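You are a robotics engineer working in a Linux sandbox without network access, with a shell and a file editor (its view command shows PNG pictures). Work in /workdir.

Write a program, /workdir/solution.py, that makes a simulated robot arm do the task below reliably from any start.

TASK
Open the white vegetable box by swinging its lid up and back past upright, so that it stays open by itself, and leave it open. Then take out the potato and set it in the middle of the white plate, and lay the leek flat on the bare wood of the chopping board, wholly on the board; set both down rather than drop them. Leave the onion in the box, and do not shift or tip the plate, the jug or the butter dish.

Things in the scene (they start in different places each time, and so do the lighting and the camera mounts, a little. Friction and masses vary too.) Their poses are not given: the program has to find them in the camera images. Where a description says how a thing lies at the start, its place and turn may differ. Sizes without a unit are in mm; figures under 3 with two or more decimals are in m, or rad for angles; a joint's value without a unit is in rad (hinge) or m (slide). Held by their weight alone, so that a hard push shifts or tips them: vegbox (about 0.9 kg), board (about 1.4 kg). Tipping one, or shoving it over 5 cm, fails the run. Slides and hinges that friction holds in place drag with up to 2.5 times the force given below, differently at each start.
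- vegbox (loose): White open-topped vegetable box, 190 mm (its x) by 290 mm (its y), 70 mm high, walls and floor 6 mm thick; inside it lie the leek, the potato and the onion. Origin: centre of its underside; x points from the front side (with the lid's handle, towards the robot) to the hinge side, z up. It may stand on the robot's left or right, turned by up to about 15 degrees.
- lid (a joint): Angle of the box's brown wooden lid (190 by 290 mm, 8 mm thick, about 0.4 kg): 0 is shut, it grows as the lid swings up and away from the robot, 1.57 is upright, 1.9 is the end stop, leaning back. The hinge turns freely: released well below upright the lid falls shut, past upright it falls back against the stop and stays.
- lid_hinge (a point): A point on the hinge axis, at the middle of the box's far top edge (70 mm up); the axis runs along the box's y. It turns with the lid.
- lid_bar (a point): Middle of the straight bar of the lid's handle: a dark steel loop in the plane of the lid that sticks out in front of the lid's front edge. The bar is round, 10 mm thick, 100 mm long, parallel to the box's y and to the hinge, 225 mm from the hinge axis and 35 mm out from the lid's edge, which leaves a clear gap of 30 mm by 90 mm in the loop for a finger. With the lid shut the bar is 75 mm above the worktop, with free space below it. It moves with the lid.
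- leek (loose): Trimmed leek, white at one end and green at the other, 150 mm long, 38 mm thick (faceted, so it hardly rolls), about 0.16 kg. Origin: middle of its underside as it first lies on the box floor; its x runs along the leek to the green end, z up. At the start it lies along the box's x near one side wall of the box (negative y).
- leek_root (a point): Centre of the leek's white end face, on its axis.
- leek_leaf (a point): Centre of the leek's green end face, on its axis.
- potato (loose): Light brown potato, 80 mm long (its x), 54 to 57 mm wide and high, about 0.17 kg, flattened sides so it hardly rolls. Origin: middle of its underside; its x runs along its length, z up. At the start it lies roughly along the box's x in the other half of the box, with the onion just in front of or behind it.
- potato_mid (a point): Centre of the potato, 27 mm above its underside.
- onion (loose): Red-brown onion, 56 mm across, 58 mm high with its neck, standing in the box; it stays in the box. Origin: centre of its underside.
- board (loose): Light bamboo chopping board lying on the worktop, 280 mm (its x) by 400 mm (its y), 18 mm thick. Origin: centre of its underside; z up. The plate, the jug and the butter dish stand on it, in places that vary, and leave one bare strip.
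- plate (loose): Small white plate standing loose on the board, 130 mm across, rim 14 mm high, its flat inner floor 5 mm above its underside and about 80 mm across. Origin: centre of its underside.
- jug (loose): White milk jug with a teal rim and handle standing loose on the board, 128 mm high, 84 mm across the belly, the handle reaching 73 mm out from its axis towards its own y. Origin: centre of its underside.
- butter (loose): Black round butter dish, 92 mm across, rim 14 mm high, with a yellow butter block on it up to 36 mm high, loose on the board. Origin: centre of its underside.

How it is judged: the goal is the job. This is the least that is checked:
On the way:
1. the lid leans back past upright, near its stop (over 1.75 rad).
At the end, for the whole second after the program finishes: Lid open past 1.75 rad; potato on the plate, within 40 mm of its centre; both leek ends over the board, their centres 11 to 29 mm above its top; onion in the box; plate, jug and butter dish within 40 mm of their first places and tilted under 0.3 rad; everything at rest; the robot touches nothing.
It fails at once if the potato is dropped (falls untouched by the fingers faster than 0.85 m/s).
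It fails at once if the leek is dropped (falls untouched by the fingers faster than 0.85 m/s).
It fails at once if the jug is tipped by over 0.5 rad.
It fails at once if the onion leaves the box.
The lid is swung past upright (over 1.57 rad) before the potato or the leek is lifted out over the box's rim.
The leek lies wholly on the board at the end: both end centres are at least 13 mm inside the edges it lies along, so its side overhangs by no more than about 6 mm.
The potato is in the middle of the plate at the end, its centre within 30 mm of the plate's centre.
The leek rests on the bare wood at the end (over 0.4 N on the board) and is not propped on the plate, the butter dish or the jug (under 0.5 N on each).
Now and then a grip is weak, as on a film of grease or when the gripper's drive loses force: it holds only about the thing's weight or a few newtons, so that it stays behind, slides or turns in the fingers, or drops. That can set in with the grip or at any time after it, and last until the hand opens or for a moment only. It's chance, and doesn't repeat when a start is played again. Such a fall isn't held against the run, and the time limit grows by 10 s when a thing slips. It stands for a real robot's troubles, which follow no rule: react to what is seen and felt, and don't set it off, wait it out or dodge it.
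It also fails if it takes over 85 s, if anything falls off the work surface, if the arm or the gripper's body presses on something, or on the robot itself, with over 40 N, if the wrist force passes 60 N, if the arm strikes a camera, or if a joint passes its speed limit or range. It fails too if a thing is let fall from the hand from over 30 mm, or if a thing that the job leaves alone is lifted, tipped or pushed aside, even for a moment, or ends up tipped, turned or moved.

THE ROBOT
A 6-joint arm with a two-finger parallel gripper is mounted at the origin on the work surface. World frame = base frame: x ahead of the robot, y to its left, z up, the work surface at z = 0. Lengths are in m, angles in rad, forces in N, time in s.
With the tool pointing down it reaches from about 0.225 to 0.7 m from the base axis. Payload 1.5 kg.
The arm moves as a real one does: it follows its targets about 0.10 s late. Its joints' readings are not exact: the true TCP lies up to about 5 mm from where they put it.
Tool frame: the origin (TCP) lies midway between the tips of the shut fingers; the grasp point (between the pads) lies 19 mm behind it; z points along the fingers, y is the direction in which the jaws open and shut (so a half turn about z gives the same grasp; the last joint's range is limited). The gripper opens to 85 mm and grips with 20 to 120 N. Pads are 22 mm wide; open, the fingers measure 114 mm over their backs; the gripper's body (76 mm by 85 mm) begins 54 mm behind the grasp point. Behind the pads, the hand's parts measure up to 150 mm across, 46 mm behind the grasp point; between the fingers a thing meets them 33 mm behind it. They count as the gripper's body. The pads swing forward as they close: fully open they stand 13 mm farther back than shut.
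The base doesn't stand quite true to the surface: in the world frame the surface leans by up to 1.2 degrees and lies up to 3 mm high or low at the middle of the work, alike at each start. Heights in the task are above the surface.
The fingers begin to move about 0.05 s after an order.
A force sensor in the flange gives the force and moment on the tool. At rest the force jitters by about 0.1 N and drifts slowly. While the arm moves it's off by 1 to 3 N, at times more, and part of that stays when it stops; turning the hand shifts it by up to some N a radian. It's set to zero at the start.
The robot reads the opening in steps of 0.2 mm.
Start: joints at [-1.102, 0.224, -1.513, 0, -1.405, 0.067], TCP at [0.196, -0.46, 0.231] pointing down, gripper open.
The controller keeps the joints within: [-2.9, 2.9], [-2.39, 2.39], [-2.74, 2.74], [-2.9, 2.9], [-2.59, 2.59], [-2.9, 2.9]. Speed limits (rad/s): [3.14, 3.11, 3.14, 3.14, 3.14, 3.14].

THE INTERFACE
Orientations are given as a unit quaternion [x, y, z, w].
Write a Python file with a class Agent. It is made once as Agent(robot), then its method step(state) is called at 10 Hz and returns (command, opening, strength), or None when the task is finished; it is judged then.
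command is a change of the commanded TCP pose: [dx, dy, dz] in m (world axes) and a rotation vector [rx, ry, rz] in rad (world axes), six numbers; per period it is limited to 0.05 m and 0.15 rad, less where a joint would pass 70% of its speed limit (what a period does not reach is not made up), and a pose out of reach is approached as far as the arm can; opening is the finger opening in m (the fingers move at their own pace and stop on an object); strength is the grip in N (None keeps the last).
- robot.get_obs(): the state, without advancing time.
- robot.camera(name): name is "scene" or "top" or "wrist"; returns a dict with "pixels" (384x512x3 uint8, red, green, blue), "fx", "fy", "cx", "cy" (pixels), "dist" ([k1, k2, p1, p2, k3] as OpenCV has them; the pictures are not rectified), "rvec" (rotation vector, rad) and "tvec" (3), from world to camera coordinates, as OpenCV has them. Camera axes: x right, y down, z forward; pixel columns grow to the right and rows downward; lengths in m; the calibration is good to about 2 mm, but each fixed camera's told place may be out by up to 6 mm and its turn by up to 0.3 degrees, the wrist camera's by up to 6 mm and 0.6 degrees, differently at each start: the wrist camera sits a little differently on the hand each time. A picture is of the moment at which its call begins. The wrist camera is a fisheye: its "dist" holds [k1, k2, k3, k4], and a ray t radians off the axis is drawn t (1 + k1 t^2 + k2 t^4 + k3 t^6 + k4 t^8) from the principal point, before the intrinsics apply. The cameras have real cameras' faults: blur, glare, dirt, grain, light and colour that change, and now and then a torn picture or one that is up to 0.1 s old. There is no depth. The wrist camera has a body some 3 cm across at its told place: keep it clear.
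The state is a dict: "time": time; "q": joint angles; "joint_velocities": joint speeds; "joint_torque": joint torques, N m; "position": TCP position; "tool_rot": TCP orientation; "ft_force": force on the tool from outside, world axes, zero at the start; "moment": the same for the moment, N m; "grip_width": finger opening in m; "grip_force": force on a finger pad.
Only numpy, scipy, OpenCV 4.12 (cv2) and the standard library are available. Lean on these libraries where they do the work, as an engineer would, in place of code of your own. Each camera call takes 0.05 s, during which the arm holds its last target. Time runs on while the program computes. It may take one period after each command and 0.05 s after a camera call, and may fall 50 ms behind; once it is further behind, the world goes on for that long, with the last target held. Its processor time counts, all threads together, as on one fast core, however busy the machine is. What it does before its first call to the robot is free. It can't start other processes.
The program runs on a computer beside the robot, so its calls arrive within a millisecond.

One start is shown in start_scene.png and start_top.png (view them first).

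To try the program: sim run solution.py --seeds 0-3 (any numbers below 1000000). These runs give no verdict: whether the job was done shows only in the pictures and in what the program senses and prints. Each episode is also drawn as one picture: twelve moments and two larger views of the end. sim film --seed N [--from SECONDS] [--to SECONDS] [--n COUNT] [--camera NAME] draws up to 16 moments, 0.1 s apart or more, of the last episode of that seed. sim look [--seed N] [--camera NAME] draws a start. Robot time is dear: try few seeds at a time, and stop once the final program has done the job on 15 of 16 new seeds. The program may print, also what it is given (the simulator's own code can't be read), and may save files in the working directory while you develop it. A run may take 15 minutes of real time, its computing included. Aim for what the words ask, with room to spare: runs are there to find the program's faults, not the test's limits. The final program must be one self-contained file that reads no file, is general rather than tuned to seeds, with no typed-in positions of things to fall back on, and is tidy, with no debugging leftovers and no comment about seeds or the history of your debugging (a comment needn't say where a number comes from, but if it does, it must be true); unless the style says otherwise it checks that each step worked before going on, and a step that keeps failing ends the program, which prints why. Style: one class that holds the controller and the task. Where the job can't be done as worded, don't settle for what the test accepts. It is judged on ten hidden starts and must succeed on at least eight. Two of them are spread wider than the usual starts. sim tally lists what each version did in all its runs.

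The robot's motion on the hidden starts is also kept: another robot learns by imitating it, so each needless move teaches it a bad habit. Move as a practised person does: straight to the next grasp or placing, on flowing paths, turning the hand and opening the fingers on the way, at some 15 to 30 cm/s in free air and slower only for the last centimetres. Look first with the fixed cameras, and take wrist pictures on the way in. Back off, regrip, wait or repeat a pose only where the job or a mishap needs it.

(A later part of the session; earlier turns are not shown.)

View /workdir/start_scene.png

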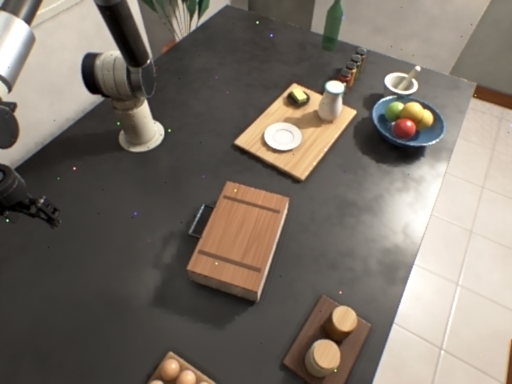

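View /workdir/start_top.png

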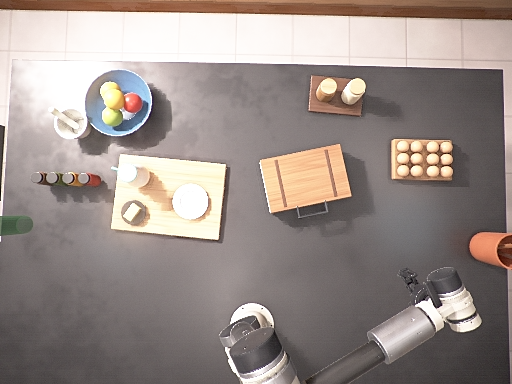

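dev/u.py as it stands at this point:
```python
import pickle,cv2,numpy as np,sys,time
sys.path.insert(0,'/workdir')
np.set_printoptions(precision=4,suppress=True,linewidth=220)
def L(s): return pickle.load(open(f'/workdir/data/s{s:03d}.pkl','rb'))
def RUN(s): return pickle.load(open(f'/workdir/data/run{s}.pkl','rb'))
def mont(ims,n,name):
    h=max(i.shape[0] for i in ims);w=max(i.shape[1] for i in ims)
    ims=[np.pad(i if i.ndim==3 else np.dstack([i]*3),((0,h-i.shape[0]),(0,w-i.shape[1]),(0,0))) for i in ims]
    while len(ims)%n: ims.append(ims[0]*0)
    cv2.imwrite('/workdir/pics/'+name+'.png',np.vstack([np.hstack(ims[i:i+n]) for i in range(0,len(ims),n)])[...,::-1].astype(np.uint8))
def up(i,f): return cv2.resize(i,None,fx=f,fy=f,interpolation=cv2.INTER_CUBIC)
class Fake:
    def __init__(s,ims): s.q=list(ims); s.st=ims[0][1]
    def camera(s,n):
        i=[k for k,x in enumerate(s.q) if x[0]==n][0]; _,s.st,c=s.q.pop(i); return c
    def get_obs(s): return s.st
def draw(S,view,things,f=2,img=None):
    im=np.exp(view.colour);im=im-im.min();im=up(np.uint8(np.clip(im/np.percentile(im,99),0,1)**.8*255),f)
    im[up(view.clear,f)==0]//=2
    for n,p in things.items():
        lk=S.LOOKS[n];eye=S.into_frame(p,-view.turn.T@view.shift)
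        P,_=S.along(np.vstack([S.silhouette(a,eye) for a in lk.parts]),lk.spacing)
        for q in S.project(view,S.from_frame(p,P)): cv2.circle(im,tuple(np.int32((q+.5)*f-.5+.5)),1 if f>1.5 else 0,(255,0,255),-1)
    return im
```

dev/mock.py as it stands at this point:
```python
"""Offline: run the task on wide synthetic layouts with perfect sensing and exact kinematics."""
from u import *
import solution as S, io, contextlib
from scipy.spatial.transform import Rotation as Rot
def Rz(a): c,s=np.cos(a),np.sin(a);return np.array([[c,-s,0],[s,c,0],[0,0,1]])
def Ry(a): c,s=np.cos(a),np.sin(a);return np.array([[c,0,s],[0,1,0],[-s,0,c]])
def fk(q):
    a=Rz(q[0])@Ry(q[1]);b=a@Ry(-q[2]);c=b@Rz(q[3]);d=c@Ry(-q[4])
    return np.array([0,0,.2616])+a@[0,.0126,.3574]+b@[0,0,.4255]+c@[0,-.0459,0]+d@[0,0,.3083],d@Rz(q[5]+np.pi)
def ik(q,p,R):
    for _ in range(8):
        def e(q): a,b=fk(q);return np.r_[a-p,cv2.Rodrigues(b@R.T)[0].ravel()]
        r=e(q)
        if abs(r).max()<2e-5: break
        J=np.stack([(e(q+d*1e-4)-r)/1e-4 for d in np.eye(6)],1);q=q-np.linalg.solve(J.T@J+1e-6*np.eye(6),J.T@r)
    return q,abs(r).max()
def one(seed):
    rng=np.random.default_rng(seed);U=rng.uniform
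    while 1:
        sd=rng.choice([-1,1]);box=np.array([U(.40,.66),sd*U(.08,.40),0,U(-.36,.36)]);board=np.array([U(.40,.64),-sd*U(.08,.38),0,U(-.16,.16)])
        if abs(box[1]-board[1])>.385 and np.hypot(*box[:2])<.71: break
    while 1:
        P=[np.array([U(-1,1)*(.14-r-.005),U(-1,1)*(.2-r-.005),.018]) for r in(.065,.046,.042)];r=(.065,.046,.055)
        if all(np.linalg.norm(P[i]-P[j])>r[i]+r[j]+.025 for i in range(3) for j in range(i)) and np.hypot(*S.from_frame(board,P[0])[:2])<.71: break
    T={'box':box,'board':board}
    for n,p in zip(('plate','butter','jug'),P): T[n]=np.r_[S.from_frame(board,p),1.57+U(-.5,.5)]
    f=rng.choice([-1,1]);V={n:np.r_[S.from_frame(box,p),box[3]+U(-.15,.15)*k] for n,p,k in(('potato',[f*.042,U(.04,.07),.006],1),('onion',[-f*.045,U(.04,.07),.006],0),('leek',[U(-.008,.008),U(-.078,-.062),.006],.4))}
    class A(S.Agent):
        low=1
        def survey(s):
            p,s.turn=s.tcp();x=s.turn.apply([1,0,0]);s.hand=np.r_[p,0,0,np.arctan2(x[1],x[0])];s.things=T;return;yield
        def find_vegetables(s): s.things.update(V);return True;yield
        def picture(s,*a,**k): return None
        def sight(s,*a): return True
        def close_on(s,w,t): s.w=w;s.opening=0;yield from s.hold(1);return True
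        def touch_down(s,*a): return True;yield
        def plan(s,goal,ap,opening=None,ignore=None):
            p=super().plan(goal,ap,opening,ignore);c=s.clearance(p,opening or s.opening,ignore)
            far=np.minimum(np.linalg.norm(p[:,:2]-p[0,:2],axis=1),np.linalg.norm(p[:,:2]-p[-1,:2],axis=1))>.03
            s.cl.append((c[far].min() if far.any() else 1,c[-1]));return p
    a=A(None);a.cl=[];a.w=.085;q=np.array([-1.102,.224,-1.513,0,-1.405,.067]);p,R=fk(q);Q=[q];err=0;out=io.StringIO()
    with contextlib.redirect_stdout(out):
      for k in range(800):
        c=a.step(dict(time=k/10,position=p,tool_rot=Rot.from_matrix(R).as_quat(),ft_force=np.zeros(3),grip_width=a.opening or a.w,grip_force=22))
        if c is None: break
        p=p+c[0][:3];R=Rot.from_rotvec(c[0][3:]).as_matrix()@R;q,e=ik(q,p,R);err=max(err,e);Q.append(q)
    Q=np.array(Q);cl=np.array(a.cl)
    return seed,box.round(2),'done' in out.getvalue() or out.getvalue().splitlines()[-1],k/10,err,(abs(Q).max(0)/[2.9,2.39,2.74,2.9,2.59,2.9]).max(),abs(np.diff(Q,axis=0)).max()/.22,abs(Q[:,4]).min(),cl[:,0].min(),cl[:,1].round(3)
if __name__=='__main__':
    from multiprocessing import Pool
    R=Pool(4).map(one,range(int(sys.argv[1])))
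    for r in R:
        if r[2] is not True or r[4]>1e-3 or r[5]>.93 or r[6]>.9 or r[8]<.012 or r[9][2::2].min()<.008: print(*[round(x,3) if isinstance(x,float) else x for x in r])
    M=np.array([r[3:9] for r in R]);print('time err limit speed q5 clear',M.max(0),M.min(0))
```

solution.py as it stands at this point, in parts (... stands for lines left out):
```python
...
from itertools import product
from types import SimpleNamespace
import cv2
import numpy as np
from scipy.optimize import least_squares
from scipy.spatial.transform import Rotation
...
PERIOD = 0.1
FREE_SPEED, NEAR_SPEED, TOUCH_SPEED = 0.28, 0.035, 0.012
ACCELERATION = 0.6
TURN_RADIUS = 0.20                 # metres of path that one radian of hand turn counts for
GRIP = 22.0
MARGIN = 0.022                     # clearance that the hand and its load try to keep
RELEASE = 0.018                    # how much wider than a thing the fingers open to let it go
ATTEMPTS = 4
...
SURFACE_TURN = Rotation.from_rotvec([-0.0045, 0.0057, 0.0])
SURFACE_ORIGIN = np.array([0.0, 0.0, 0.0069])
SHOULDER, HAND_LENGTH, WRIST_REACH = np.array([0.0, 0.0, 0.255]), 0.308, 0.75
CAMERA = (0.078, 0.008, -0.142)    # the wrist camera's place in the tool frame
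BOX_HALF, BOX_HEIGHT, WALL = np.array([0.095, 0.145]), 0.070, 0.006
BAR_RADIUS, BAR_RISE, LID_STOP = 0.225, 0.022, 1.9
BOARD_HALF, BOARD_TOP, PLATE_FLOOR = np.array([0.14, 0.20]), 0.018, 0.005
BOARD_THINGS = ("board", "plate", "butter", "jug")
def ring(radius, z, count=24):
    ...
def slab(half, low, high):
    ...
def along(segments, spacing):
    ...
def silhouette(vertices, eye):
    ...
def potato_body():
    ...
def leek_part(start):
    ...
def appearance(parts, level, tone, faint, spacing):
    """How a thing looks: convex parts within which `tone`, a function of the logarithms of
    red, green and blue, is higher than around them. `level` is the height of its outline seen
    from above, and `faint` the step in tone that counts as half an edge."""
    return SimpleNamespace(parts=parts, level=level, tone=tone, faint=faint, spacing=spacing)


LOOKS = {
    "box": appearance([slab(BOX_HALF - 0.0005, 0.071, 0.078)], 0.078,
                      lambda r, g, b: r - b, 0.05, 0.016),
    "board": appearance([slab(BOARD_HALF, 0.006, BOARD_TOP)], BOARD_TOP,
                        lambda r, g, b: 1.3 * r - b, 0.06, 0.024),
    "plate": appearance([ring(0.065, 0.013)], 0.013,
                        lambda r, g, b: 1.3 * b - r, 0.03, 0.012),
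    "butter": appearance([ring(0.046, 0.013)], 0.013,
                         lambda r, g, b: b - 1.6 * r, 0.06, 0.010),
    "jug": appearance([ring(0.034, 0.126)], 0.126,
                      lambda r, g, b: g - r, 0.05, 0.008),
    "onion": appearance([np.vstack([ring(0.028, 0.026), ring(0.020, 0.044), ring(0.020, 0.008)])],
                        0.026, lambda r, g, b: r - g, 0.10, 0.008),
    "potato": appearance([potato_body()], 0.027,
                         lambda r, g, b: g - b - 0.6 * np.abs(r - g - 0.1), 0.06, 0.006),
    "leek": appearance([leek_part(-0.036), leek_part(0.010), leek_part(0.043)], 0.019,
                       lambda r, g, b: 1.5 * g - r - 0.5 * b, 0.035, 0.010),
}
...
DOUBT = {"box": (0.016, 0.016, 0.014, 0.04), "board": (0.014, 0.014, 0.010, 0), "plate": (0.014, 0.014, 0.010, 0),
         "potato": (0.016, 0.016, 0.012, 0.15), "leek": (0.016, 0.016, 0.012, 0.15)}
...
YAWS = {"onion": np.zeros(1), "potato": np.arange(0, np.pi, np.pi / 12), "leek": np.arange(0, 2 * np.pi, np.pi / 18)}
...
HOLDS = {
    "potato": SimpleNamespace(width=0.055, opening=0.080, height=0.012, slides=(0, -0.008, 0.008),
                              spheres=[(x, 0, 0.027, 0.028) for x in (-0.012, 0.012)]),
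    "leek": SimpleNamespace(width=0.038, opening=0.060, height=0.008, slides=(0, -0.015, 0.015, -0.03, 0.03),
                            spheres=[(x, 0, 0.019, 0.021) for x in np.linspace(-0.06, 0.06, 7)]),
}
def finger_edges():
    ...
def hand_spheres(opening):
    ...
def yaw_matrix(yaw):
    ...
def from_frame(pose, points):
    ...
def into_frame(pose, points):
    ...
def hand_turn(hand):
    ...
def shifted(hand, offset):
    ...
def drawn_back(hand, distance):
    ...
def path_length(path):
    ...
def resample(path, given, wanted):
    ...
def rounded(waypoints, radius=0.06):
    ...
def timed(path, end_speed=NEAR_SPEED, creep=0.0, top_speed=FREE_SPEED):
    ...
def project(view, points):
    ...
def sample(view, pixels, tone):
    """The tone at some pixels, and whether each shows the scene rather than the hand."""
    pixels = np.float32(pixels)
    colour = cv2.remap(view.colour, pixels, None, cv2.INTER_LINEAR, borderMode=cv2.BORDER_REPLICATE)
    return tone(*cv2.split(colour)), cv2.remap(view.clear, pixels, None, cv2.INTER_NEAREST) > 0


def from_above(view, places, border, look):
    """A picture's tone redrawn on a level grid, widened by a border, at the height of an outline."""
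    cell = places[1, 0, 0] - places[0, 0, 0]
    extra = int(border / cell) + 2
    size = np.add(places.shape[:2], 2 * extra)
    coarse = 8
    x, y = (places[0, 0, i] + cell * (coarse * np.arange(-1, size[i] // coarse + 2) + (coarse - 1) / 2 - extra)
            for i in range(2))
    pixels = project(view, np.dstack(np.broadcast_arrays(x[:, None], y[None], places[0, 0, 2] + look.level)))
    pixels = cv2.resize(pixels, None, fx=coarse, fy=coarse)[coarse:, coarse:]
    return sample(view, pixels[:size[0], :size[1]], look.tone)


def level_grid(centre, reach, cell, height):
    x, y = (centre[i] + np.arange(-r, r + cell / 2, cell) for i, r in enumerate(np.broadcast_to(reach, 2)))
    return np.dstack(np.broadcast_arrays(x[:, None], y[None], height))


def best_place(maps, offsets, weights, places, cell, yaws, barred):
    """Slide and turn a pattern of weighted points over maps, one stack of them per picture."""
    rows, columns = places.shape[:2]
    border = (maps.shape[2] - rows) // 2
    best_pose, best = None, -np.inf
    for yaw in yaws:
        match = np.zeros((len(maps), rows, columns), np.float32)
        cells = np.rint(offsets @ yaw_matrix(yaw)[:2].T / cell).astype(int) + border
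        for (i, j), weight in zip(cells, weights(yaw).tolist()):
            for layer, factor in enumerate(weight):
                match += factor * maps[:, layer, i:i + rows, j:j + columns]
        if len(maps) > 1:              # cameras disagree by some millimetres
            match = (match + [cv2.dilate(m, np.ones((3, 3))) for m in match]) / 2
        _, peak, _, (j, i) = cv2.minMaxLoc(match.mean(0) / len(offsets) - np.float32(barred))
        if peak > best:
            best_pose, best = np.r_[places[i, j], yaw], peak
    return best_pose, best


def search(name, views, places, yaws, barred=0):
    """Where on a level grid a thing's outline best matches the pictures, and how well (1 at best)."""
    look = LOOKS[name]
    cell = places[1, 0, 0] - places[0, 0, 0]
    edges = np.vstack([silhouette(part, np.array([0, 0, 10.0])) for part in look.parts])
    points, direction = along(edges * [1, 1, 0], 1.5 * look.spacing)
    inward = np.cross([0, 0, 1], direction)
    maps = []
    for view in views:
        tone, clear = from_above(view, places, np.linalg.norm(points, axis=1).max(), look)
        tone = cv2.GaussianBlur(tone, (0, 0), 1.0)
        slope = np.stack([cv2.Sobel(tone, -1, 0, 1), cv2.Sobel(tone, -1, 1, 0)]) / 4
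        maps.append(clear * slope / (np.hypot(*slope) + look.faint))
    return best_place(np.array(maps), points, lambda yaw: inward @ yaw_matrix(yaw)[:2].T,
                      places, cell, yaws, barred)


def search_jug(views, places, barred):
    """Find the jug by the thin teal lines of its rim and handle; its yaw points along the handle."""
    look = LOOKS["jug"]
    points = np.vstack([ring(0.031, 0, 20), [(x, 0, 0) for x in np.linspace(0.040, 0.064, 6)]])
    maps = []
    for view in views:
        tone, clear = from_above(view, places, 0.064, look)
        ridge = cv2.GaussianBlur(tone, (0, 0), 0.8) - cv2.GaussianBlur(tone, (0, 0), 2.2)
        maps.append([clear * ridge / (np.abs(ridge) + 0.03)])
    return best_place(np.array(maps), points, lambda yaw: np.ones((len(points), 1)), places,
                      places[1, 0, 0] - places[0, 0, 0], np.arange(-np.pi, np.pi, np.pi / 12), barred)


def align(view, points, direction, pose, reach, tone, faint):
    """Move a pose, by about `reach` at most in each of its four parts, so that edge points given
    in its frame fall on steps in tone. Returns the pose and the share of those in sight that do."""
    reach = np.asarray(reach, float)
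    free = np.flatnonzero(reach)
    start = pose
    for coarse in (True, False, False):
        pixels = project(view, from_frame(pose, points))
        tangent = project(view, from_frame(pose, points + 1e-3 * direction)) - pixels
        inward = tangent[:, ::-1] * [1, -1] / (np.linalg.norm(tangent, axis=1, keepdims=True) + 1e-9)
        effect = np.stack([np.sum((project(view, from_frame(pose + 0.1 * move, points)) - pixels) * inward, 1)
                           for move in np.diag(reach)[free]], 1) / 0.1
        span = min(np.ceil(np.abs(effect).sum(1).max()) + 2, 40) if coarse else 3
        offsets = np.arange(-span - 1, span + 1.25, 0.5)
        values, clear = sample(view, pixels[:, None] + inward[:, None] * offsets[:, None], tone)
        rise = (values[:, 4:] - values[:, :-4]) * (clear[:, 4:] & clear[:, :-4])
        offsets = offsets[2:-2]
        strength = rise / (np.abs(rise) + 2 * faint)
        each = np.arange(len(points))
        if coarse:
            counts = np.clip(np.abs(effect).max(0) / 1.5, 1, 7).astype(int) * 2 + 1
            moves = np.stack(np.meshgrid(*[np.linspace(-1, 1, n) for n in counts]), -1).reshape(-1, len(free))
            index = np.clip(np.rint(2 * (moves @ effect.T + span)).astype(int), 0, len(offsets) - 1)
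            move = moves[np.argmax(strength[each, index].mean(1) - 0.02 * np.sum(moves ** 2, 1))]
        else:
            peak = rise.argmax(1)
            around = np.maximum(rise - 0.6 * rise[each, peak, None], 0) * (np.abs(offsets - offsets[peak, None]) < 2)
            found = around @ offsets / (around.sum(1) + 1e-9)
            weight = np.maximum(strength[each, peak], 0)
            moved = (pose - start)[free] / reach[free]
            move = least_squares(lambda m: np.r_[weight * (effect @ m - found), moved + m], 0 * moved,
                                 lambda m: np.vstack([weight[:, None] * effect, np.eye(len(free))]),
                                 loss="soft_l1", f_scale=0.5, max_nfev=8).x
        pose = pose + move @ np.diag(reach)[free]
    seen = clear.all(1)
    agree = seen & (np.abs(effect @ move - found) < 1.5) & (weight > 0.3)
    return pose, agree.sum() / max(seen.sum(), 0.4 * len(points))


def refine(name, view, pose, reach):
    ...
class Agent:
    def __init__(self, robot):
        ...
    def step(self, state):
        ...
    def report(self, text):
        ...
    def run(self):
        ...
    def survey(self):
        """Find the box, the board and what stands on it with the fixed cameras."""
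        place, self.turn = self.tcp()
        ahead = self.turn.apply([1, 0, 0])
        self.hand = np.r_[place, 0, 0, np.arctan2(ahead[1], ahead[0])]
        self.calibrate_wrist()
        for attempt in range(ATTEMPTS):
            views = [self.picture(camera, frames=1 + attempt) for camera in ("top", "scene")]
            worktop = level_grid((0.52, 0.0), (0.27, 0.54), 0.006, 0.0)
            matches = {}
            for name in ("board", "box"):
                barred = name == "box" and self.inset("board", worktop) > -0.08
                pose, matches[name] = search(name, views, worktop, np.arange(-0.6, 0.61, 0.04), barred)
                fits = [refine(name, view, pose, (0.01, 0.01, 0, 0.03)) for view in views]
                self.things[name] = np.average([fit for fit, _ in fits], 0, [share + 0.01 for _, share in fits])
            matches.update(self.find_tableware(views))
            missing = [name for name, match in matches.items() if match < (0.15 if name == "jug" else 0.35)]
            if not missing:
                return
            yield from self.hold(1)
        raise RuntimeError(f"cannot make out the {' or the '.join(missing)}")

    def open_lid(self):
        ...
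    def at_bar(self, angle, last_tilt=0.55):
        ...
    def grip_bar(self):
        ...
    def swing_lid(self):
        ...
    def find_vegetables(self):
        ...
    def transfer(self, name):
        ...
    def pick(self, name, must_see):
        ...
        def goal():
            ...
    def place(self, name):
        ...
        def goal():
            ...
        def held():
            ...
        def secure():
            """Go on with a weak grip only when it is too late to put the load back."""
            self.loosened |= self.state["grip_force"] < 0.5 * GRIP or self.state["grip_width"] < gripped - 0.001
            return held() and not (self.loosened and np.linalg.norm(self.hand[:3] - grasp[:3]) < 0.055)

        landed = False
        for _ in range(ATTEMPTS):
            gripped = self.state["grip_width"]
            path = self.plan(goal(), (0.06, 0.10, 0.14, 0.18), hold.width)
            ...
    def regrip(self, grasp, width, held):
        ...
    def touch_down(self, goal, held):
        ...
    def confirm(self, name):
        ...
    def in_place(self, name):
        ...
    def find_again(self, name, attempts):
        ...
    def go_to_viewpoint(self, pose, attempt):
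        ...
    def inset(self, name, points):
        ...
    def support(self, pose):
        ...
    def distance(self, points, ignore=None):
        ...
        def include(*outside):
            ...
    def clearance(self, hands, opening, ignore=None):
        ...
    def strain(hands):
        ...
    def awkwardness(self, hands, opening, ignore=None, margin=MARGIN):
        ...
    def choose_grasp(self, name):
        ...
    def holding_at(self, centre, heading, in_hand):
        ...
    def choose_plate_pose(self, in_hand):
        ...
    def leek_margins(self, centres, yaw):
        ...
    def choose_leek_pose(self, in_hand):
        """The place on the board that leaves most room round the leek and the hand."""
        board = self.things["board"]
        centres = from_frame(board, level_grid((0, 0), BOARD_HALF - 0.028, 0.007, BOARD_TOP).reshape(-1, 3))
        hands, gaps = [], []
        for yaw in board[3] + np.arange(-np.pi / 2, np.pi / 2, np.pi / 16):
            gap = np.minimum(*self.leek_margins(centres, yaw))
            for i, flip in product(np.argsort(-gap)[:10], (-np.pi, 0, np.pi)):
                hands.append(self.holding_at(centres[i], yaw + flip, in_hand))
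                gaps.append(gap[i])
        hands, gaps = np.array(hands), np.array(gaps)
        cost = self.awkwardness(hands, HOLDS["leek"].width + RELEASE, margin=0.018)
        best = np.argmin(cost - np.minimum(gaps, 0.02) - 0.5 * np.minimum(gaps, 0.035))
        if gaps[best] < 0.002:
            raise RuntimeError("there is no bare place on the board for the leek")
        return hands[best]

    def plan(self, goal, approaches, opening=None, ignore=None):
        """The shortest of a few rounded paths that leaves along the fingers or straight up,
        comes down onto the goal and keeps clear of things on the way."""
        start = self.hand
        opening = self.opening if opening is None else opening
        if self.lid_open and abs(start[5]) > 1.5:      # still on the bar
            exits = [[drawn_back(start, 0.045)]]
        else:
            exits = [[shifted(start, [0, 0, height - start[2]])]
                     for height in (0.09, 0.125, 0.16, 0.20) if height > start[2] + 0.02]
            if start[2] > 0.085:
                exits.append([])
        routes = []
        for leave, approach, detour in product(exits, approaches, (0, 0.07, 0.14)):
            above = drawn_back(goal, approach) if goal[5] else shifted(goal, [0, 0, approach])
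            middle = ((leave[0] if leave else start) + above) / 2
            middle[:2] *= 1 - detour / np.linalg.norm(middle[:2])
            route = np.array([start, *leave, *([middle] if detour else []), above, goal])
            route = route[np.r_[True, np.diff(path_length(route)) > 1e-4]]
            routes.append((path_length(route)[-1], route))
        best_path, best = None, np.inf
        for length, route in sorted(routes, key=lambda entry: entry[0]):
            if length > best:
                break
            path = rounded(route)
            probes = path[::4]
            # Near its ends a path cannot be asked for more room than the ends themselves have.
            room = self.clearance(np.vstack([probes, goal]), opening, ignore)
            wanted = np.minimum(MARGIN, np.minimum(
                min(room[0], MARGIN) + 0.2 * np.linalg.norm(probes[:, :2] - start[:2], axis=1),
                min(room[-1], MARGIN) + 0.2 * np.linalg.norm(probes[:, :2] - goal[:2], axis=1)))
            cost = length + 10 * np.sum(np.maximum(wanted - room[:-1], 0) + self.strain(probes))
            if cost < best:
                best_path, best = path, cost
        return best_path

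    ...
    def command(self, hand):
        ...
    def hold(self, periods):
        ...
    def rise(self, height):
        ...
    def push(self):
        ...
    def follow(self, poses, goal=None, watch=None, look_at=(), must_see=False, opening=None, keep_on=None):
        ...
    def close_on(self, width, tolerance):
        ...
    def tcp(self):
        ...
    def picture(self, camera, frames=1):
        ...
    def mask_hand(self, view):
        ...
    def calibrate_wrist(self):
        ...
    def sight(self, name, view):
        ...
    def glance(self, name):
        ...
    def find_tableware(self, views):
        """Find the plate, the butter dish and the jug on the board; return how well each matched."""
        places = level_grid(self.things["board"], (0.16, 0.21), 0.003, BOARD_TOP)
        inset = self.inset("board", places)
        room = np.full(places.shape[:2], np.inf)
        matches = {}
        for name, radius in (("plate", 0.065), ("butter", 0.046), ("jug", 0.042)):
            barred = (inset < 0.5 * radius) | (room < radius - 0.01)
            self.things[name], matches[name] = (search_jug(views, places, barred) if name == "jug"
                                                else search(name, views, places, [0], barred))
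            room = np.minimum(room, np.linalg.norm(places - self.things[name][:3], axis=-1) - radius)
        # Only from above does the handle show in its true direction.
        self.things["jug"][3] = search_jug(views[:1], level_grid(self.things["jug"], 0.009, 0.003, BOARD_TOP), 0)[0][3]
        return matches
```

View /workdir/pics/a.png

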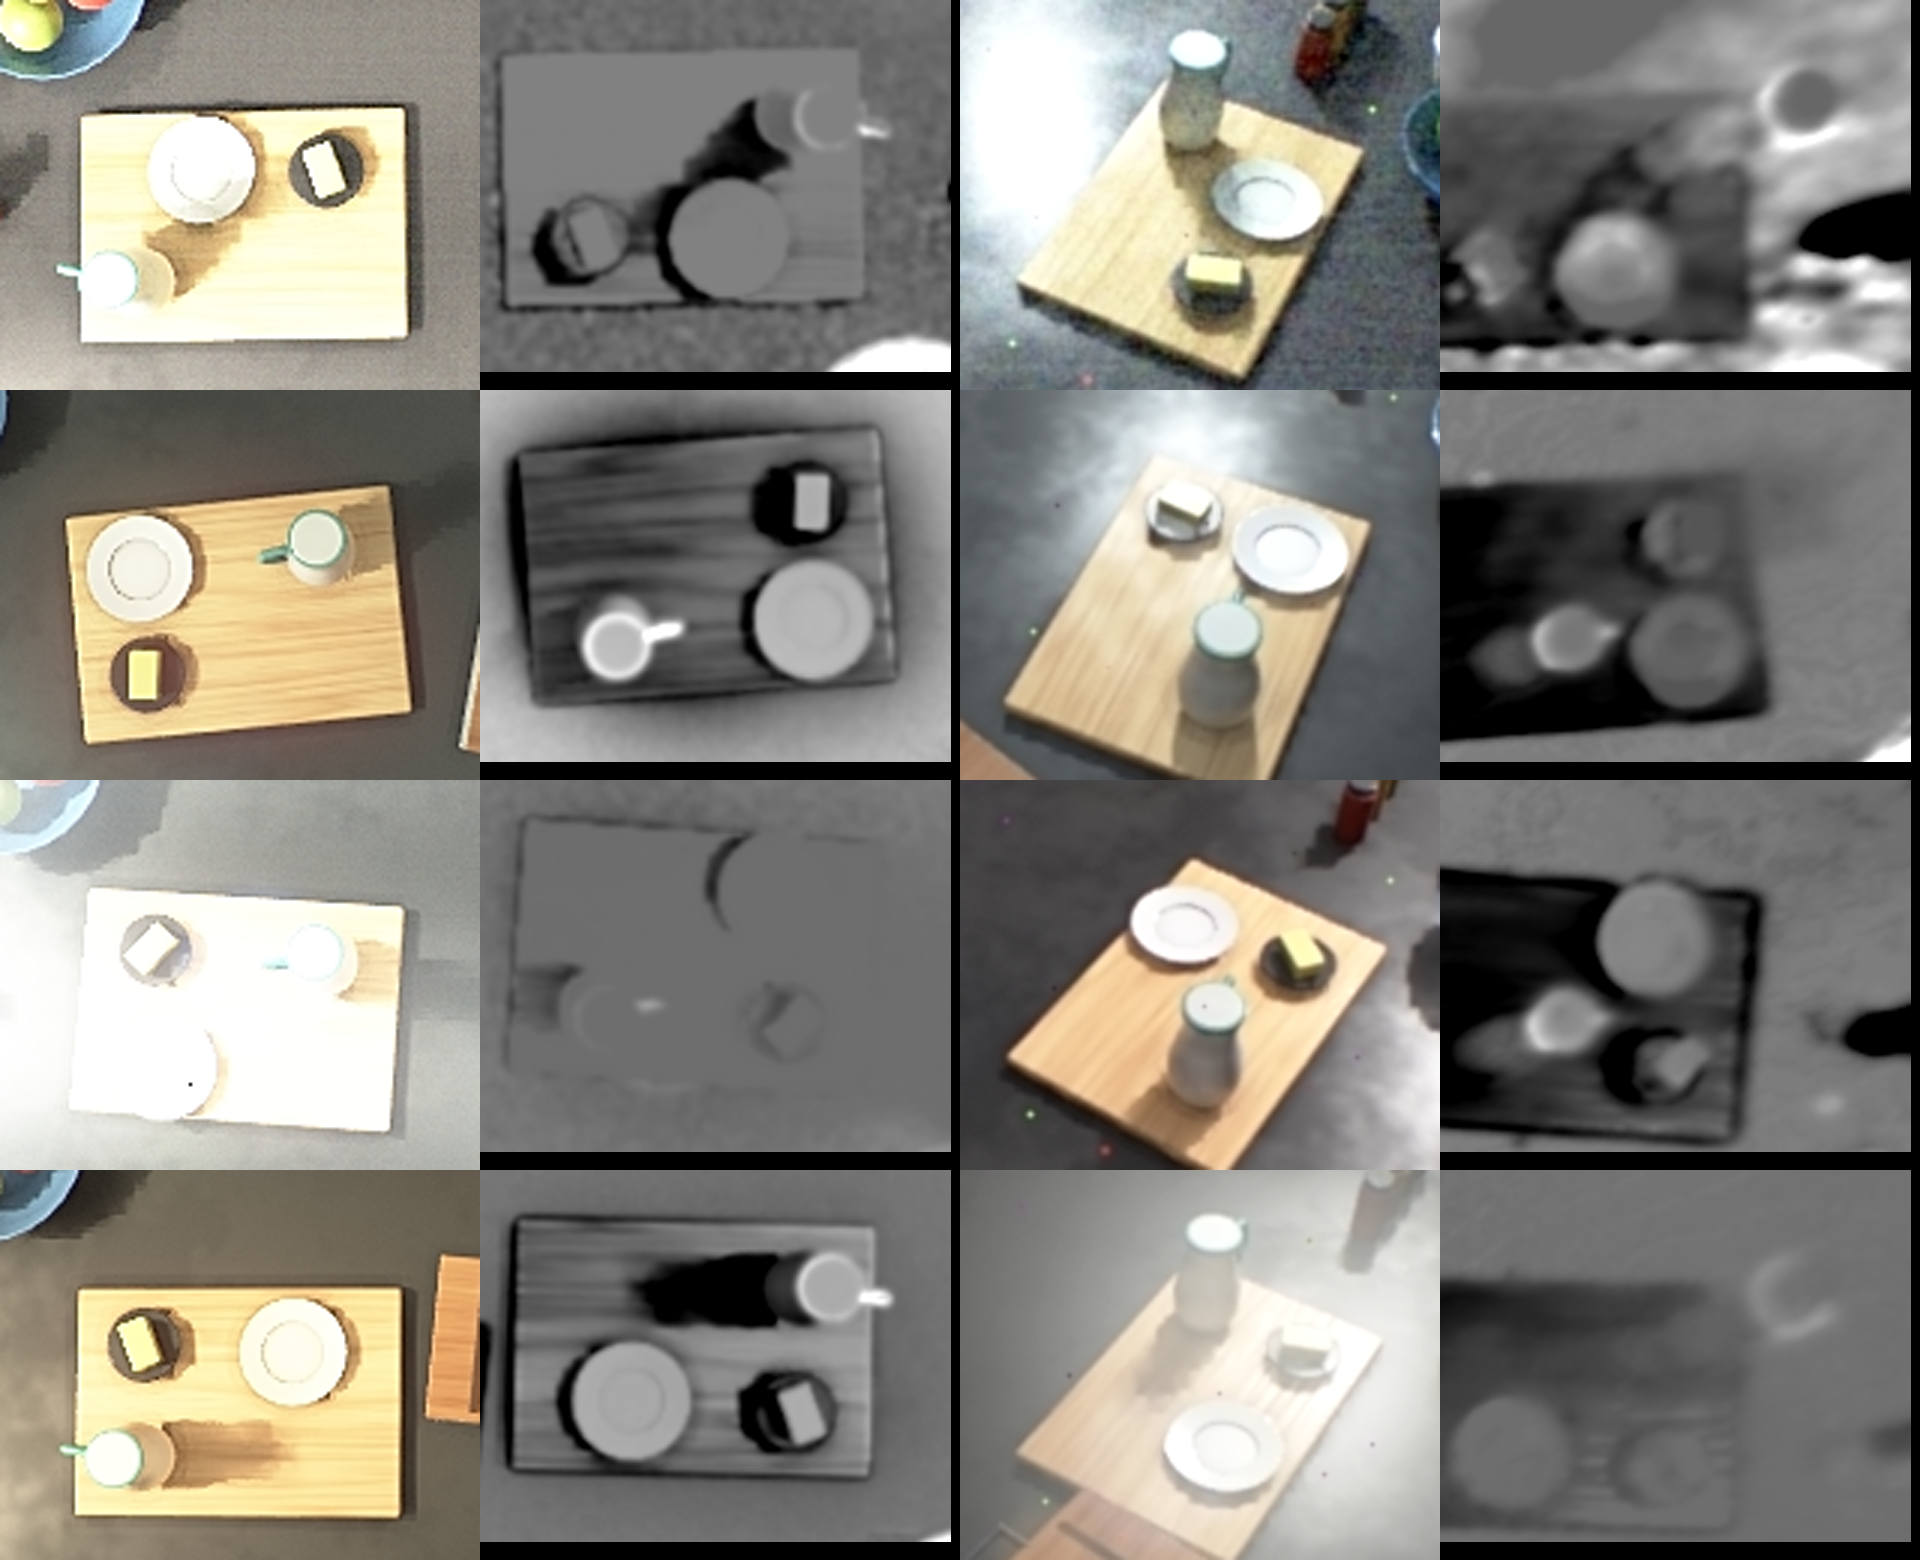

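```bash
cd /workdir/dev; cat > t4.py <<'E'
from u import *
import solution as S
C=[]
for s in range(56):
    d=L(s);a=S.Agent(Fake([(n,d['st'],c) for n in('top','scene','wrist') for c in d[n]*7]));a.state=d['st']
    list(a.survey());V=[a.picture('top'),a.picture('scene')]
    pl=S.level_grid(a.things['board'],(.16,.21),.003,.018);T=a.things;ins=a.inset('board',pl)
    dist=lambda p:np.linalg.norm(pl[...,:2]-p[:2],axis=-1)
    if s==47: T['jug']=S.search_jug(V,pl,(ins<.02))[0];T['butter']=S.search('butter',V,pl,[0],(ins<.02)|(dist(T['jug'])<.09)|(dist(T['plate'])<.1))[0]
    if s==45: T['jug']=S.search_jug(V[:1],pl,(ins<.02)|(S.into_frame(T['board'],pl)[...,0]>-.02)|(S.into_frame(T['board'],pl)[...,1]<.08))[0]
    C.append((s,V,pl,ins,{n:dist(T[n]) for n in('plate','butter','jug')}))
def ev(name,f,r,excl):
    R=[]
    for s,V,pl,ins,D in C:
        bar=ins<.5*r
        for n,rr in excl: bar=bar|(D[n]<r+rr-.01)
        t=f(V,pl,bar|(D[name]>.012))[1];x=f(V,pl,bar|(D[name]<.025))[1];R.append((t-x,t,x,s))
    R.sort();return 'tmin %.2f xmax %.2f '%(min(r[1] for r in R),max(r[2] for r in R))+' '.join('%d:%.2f/%.2f'%(r[3],r[1],r[2]) for r in R[:5])
print('plate',ev('plate',lambda V,pl,b:S.search('plate',V,pl,[0],b),.065,[]))
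for nm,t in [('b-1.6r',lambda r,g,b:b-1.6*r),('-r',lambda r,g,b:-r),('.5b-1.5r',lambda r,g,b:.5*b-1.5*r),('-g',lambda r,g,b:-g),('.6b-1.6g',lambda r,g,b:.6*b-1.6*g)]:
    S.LOOKS['butter'].tone=t
    print(nm,ev('butter',lambda V,pl,b:S.search('butter',V,pl,[0],b),.046,[('plate',.065)]))
def jug(V,pl,bar,wr,wd,tone,rr=.031,rd=.033,faint=.05,wh=1):
    look=S.LOOKS['jug'];lk=S.appearance(look.parts,look.level,tone,faint,.008);maps=[]
    for v in V:
        t,clear=S.from_above(v,pl,.064,look);ridge=cv2.GaussianBlur(t,(0,0),.8)-cv2.GaussianBlur(t,(0,0),2.2)
        t=cv2.GaussianBlur(S.from_above(v,pl,.064,lk)[0],(0,0),1);sl=np.stack([cv2.Sobel(t,-1,0,1),cv2.Sobel(t,-1,1,0)])/4
        maps.append([ridge/(abs(ridge)+.03),*(sl/(np.hypot(*sl)+faint))])
    P=np.vstack([S.ring(rr,0,20),S.ring(rd,0,20)]);W=np.zeros((40,3));W[:20,0]=wr;W[20:,1:]=-wd*S.ring(1,0,20)[:,:2]
    return S.best_place(np.array(maps),P,lambda y:W,pl,.003,[0],bar)
ex=[('plate',.065),('butter',.046)]
print('old',ev('jug',S.search_jug,.042,ex))
for a in [(2,0,'b'),(0,2,'b'),(1,1,'b'),(1.3,.7,'b'),(1,1,'2b-r'),(0,2,'2b-r'),(1,1,'b',.029,.031),(1,1,'b',.031,.029),(1,1,'b',.029,.035),(1,1,'g+b-r')]:
    tone={'b':lambda r,g,b:b,'2b-r':lambda r,g,b:2*b-r,'g+b-r':lambda r,g,b:g+b-r}[a[2]]
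    print(a,ev('jug',lambda V,pl,b:jug(V,pl,b,a[0],a[1],tone,*a[3:]),.042,ex))
E
python3 t4.py
```

```text
plate tmin 0.60 xmax 0.41 8:0.60/0.32 17:0.65/0.28 0:0.67/0.30 11:0.62/0.22 41:0.74/0.32
b-1.6r tmin 0.36 xmax 0.54 47:0.49/0.54 11:0.36/0.35 41:0.51/0.43 51:0.53/0.43 17:0.38/0.23
-r tmin 0.42 xmax 0.49 17:0.44/0.40 23:0.53/0.49 21:0.42/0.35 41:0.47/0.38 8:0.46/0.36
.5b-1.5r tmin 0.45 xmax 0.51 47:0.52/0.46 17:0.45/0.36 41:0.51/0.40 8:0.46/0.33 23:0.58/0.44
-g tmin 0.37 xmax 0.53 23:0.50/0.53 21:0.37/0.39 17:0.43/0.43 41:0.42/0.40 2:0.51/0.46
.6b-1.6g tmin 0.39 xmax 0.52 21:0.39/0.39 17:0.43/0.41 41:0.44/0.40 23:0.57/0.52 8:0.45/0.37
old tmin 0.16 xmax 0.27 45:0.19/0.22 11:0.16/0.13 30:0.24/0.21 6:0.24/0.20 48:0.23/0.18
(2, 0, 'b') tmin 0.13 xmax 0.21 45:0.13/0.18 9:0.18/0.15 54:0.18/0.12 11:0.18/0.11 29:0.20/0.12
(0, 2, 'b') tmin 0.38 xmax 0.49 40:0.52/0.42 11:0.38/0.27 8:0.41/0.30 45:0.50/0.39 28:0.49/0.33
(1, 1, 'b') tmin 0.27 xmax 0.27 11:0.27/0.17 45:0.28/0.16 8:0.32/0.19 40:0.38/0.23 9:0.37/0.20
(1.3, 0.7, 'b') tmin 0.23 xmax 0.22 11:0.24/0.15 45:0.23/0.12 8:0.29/0.16 9:0.32/0.17 53:0.38/0.22
(1, 1, '2b-r') tmin 0.30 xmax 0.27 45:0.30/0.16 11:0.32/0.18 8:0.35/0.21 40:0.42/0.24 28:0.36/0.19
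(0, 2, '2b-r') tmin 0.46 xmax 0.49 8:0.46/0.34 28:0.49/0.36 45:0.49/0.34 11:0.47/0.32 40:0.61/0.44
(1, 1, 'b', 0.029, 0.031) tmin 0.27 xmax 0.28 45:0.27/0.17 11:0.29/0.17 8:0.33/0.19 9:0.36/0.22 28:0.36/0.17
(1, 1, 'b', 0.031, 0.029) tmin 0.28 xmax 0.25 45:0.28/0.17 11:0.29/0.17 8:0.33/0.17 9:0.37/0.20 40:0.41/0.21
(1, 1, 'b', 0.029, 0.035) tmin 0.24 xmax 0.28 11:0.24/0.18 45:0.24/0.17 8:0.28/0.18 53:0.39/0.26 28:0.31/0.18
(1, 1, 'g+b-r') tmin 0.27 xmax 0.27 45:0.27/0.17 11:0.29/0.17 8:0.33/0.20 40:0.40/0.24 28:0.35/0.18
```

```bash
cd /workdir; python3 - <<'E'
s=open('solution.py').read()
def rep(a,b):
    global s
    assert s.count(a)==1,a
    s=s.replace(a,b)
def block(a,b,new):
    global s
    i=s.index(a);j=s.index(b,i);s=s[:i]+new+s[j:]
rep("lambda r, g, b: b - 1.6 * r, 0.06","lambda r, g, b: 0.5 * b - 1.5 * r, 0.06")
rep('''appearance([ring(0.034, 0.126)], 0.126,
                      lambda r, g, b: g - r,''','''appearance([ring(0.031, 0.126, 20)], 0.126,
                      lambda r, g, b: 2 * b - r,''')
block('def from_above(','def align(','''def level_grid(centre, reach, cell, height):
    """Places on a level plane round a centre: rows along x, columns along y."""
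    x, y = (centre[i] + np.arange(-r, r + cell / 2, cell) for i, r in enumerate(np.broadcast_to(reach, 2)))
    return np.dstack(np.broadcast_arrays(x[:, None], y[None], height))


def from_above(view, places, border, level, tone):
    """A picture's tone redrawn on a level grid that is raised by `level` and widened by a border."""
    cell = places[1, 0, 0] - places[0, 0, 0]
    extra = int(border / cell) + 2
    size = np.add(places.shape[:2], 2 * extra)
    coarse = 8                         # only every so many cells are projected; the rest are interpolated
    x, y = (places[0, 0, i] + cell * (coarse * np.arange(-1, size[i] // coarse + 2) + (coarse - 1) / 2 - extra)
            for i in range(2))
    pixels = project(view, np.dstack(np.broadcast_arrays(x[:, None], y[None], places[0, 0, 2] + level)))
    pixels = cv2.resize(pixels, None, fx=coarse, fy=coarse)[coarse:, coarse:]
    return sample(view, pixels[:size[0], :size[1]], tone)


def edge_maps(view, places, border, look):
    """The rise in a thing's tone along x and along y, levelling off at 1 for strong edges."""
    tone, clear = from_above(view, places, border, look.level, look.tone)
    tone = cv2.GaussianBlur(tone, (0, 0), 1.0)
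    slope = np.stack([cv2.Sobel(tone, -1, 0, 1), cv2.Sobel(tone, -1, 1, 0)]) / 4
    return clear * slope / (np.hypot(*slope) + look.faint)


def teal_map(view, places, border):
    """Thin teal lines at the height of the jug's rim."""
    tone, clear = from_above(view, places, border, LOOKS["jug"].level, lambda r, g, b: g - r)
    ridge = cv2.GaussianBlur(tone, (0, 0), 0.8) - cv2.GaussianBlur(tone, (0, 0), 2.2)
    return clear * ridge / (np.abs(ridge) + 0.03)


def best_place(maps, points, weights, places, yaws, barred=0):
    """Slide and turn a pattern of points over maps, one stack of them per picture. `weights(yaw)`
    gives each point's weight on each map. Returns the best pose and its match (1 at best)."""
    maps = np.array(maps)
    cell = places[1, 0, 0] - places[0, 0, 0]
    rows, columns = places.shape[:2]
    border = (maps.shape[2] - rows) // 2
    best_pose, best = None, -np.inf
    for yaw in yaws:
        match = np.zeros((len(maps), rows, columns), np.float32)
        cells = np.rint(points @ yaw_matrix(yaw)[:2].T / cell).astype(int) + border
        for (i, j), weight in zip(cells, weights(yaw).tolist()):
            for layer, factor in enumerate(weight):
                match += factor * maps[:, layer, i:i + rows, j:j + columns]
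        if len(maps) > 1:              # cameras disagree by some millimetres
            match = (match + [cv2.dilate(m, np.ones((3, 3))) for m in match]) / 2
        _, peak, _, (j, i) = cv2.minMaxLoc(match.mean(0) / len(points) - np.float32(barred))
        if peak > best:
            best_pose, best = np.r_[places[i, j], yaw], peak
    return best_pose, best


def search(name, views, places, yaws, barred=0):
    """Where on a level grid a thing's outline best matches the pictures, and how well."""
    look = LOOKS[name]
    edges = np.vstack([silhouette(part, np.array([0, 0, 10.0])) for part in look.parts])
    points, direction = along(edges * [1, 1, 0], 1.5 * look.spacing)
    inward = np.cross([0, 0, 1], direction)
    maps = [edge_maps(view, places, np.linalg.norm(points, axis=1).max(), look) for view in views]
    return best_place(maps, points, lambda yaw: inward @ yaw_matrix(yaw)[:2].T, places, yaws, barred)


def search_jug(views, places, barred):
    """Find the jug by its white top and teal rim. Its yaw points along the handle, which shows
    in its true direction only in the first view, the one from above."""
    look = LOOKS["jug"]
    rim = look.parts[0]
    weights = 0.5 * np.c_[-ring(1, 0, len(rim))[:, :2], np.ones(len(rim))]
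    maps = [[*edge_maps(view, places, 0.032, look), teal_map(view, places, 0.032)] for view in views]
    pose, match = best_place(maps, rim, lambda yaw: weights, places, [0], barred)
    near = level_grid(pose, 0.006, 0.003, pose[2])
    outline = np.vstack([rim, [(x, 0, 0) for x in np.linspace(0.040, 0.064, 8)]])
    pose[3] = best_place([[teal_map(views[0], near, 0.064)]], outline, lambda yaw: np.ones((len(outline), 1)),
                         near, np.arange(-np.pi, np.pi, np.pi / 12))[0][3]
    return pose, match


''')
block('        # Only from above does','        return matches','')
rep('(("plate", 0.065), ("butter", 0.046), ("jug", 0.042))','(("plate", 0.065), ("jug", 0.042), ("butter", 0.046))')
rep('match < (0.15 if name == "jug" else 0.35)','match < (0.2 if name == "jug" else 0.3)')
rep('''            room = self.clearance(np.vstack([probes, goal]), opening, ignore)
            wanted = np.minimum(MARGIN, np.minimum(
                min(room[0], MARGIN) + 0.2 * np.linalg.norm(probes[:, :2] - start[:2], axis=1),
                min(room[-1], MARGIN) + 0.2 * np.linalg.norm(probes[:, :2] - goal[:2], axis=1)))
''','''            room = self.clearance(np.vstack([probes, goal]), opening, ignore)
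            wanted = np.minimum(MARGIN, np.minimum(
                max(room[0], 0.004) + 0.3 * np.linalg.norm(probes[:, :2] - start[:2], axis=1),
                max(room[-1], 0.004) + 0.3 * np.linalg.norm(probes[:, :2] - goal[:2], axis=1)))
''')
rep("(0.06, 0.10, 0.14, 0.18), hold.width)","(0.06, 0.10, 0.14, 0.18), hold.width, ignore=anchor)")
rep('''            for i, flip in product(np.argsort(-gap)[:10], (-np.pi, 0, np.pi)):
''','''            ranked = np.argsort(-gap)[:max(np.sum(gap > 0.004), 1)]
            spread = np.unique((np.linspace(0, 1, 18) ** 2 * (len(ranked) - 1)).astype(int))
            for i, flip in product(ranked[spread], (0, -np.pi * np.sign(yaw - self.hand[3]))):
''')
rep("margin=0.018)","margin=0.02)")
open('solution.py','w').write(s)
E
cd dev; sed -i "s/s.cl.append((c\[far\].min() if far.any() else 1,c\[-1\]))/s.cl.append((c[far].min() if far.any() else 1,c[-1]))/; s/r\[8\]<.012 or r\[9\]\[2::2\].min()<.008/r[8]<.011 or r[9][2::2].min()<.011/" mock.py; OMP_NUM_THREADS=1 python3 mock.py 160 | tail -25
python3 - <<'E'
from u import *
import solution as S
R={n:[] for n in('plate','jug','butter')};Y=[];TT=[]
for s in range(56):
  d=L(s)
  for f in (0,1):
    a=S.Agent(Fake([(n,d['st'],d[n][f]) for n in('top','scene','wrist')]*12));a.state=d['st']
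    t0=time.process_time();k=len(list(a.survey()));TT.append(time.process_time()-t0);assert k==0
    V=[a.picture('top'),a.picture('scene')];m=a.find_tableware(V)
    pl=S.level_grid(a.things['board'],(.16,.21),.003,.018);ins=a.inset('board',pl);room=np.full(ins.shape,9.)
    for n,r in(('plate',.065),('jug',.042),('butter',.046)):
        D=np.linalg.norm(pl-a.things[n][:3],axis=-1);b=(ins<.5*r)|(room<r-.01)|(D<.025)
        x=(S.search_jug(V,pl,b) if n=='jug' else S.search(n,V,pl,[0],b))[1];R[n].append((m[n]-x,m[n],x,s));room=np.minimum(room,D-r)
    Y.append(a.things['jug'][3])
for n in R: print(n,' '.join('%d:%.2f/%.2f'%(r[3],r[1],r[2]) for r in sorted(R[n])[:8]))
print(np.min(Y),np.max(Y),np.mean(TT))
E
```

```text
17 [ 0.44  0.26  0.   -0.09] True 20.8 0.0 0.84 0.579 0.614 0.023 [-0.015  0.009  0.083  0.011 -0.001]
32 [ 0.55  0.2   0.   -0.13] True 23.4 0.0 0.783 0.584 0.864 0.011 [-0.015  0.009  0.045  0.005 -0.013]
time err limit speed q5 clear [24.8     0.      0.88    0.7068  0.9771  0.0296] [18.      0.      0.5695  0.4164  0.5149  0.0114]
plate 8:0.59/0.33 8:0.60/0.32 11:0.58/0.24 17:0.65/0.29 17:0.65/0.28 0:0.67/0.30 11:0.62/0.23 0:0.70/0.30
jug 45:0.29/0.25 45:0.35/0.25 9:0.41/0.28 8:0.33/0.20 8:0.34/0.20 9:0.41/0.27 11:0.32/0.18 0:0.35/0.18
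butter 8:0.46/0.34 8:0.46/0.33 41:0.51/0.37 41:0.52/0.38 21:0.45/0.28 21:0.45/0.28 17:0.45/0.27 17:0.46/0.27
1.3089969389957492 2.0943951023931984 0.17361038609821433
```

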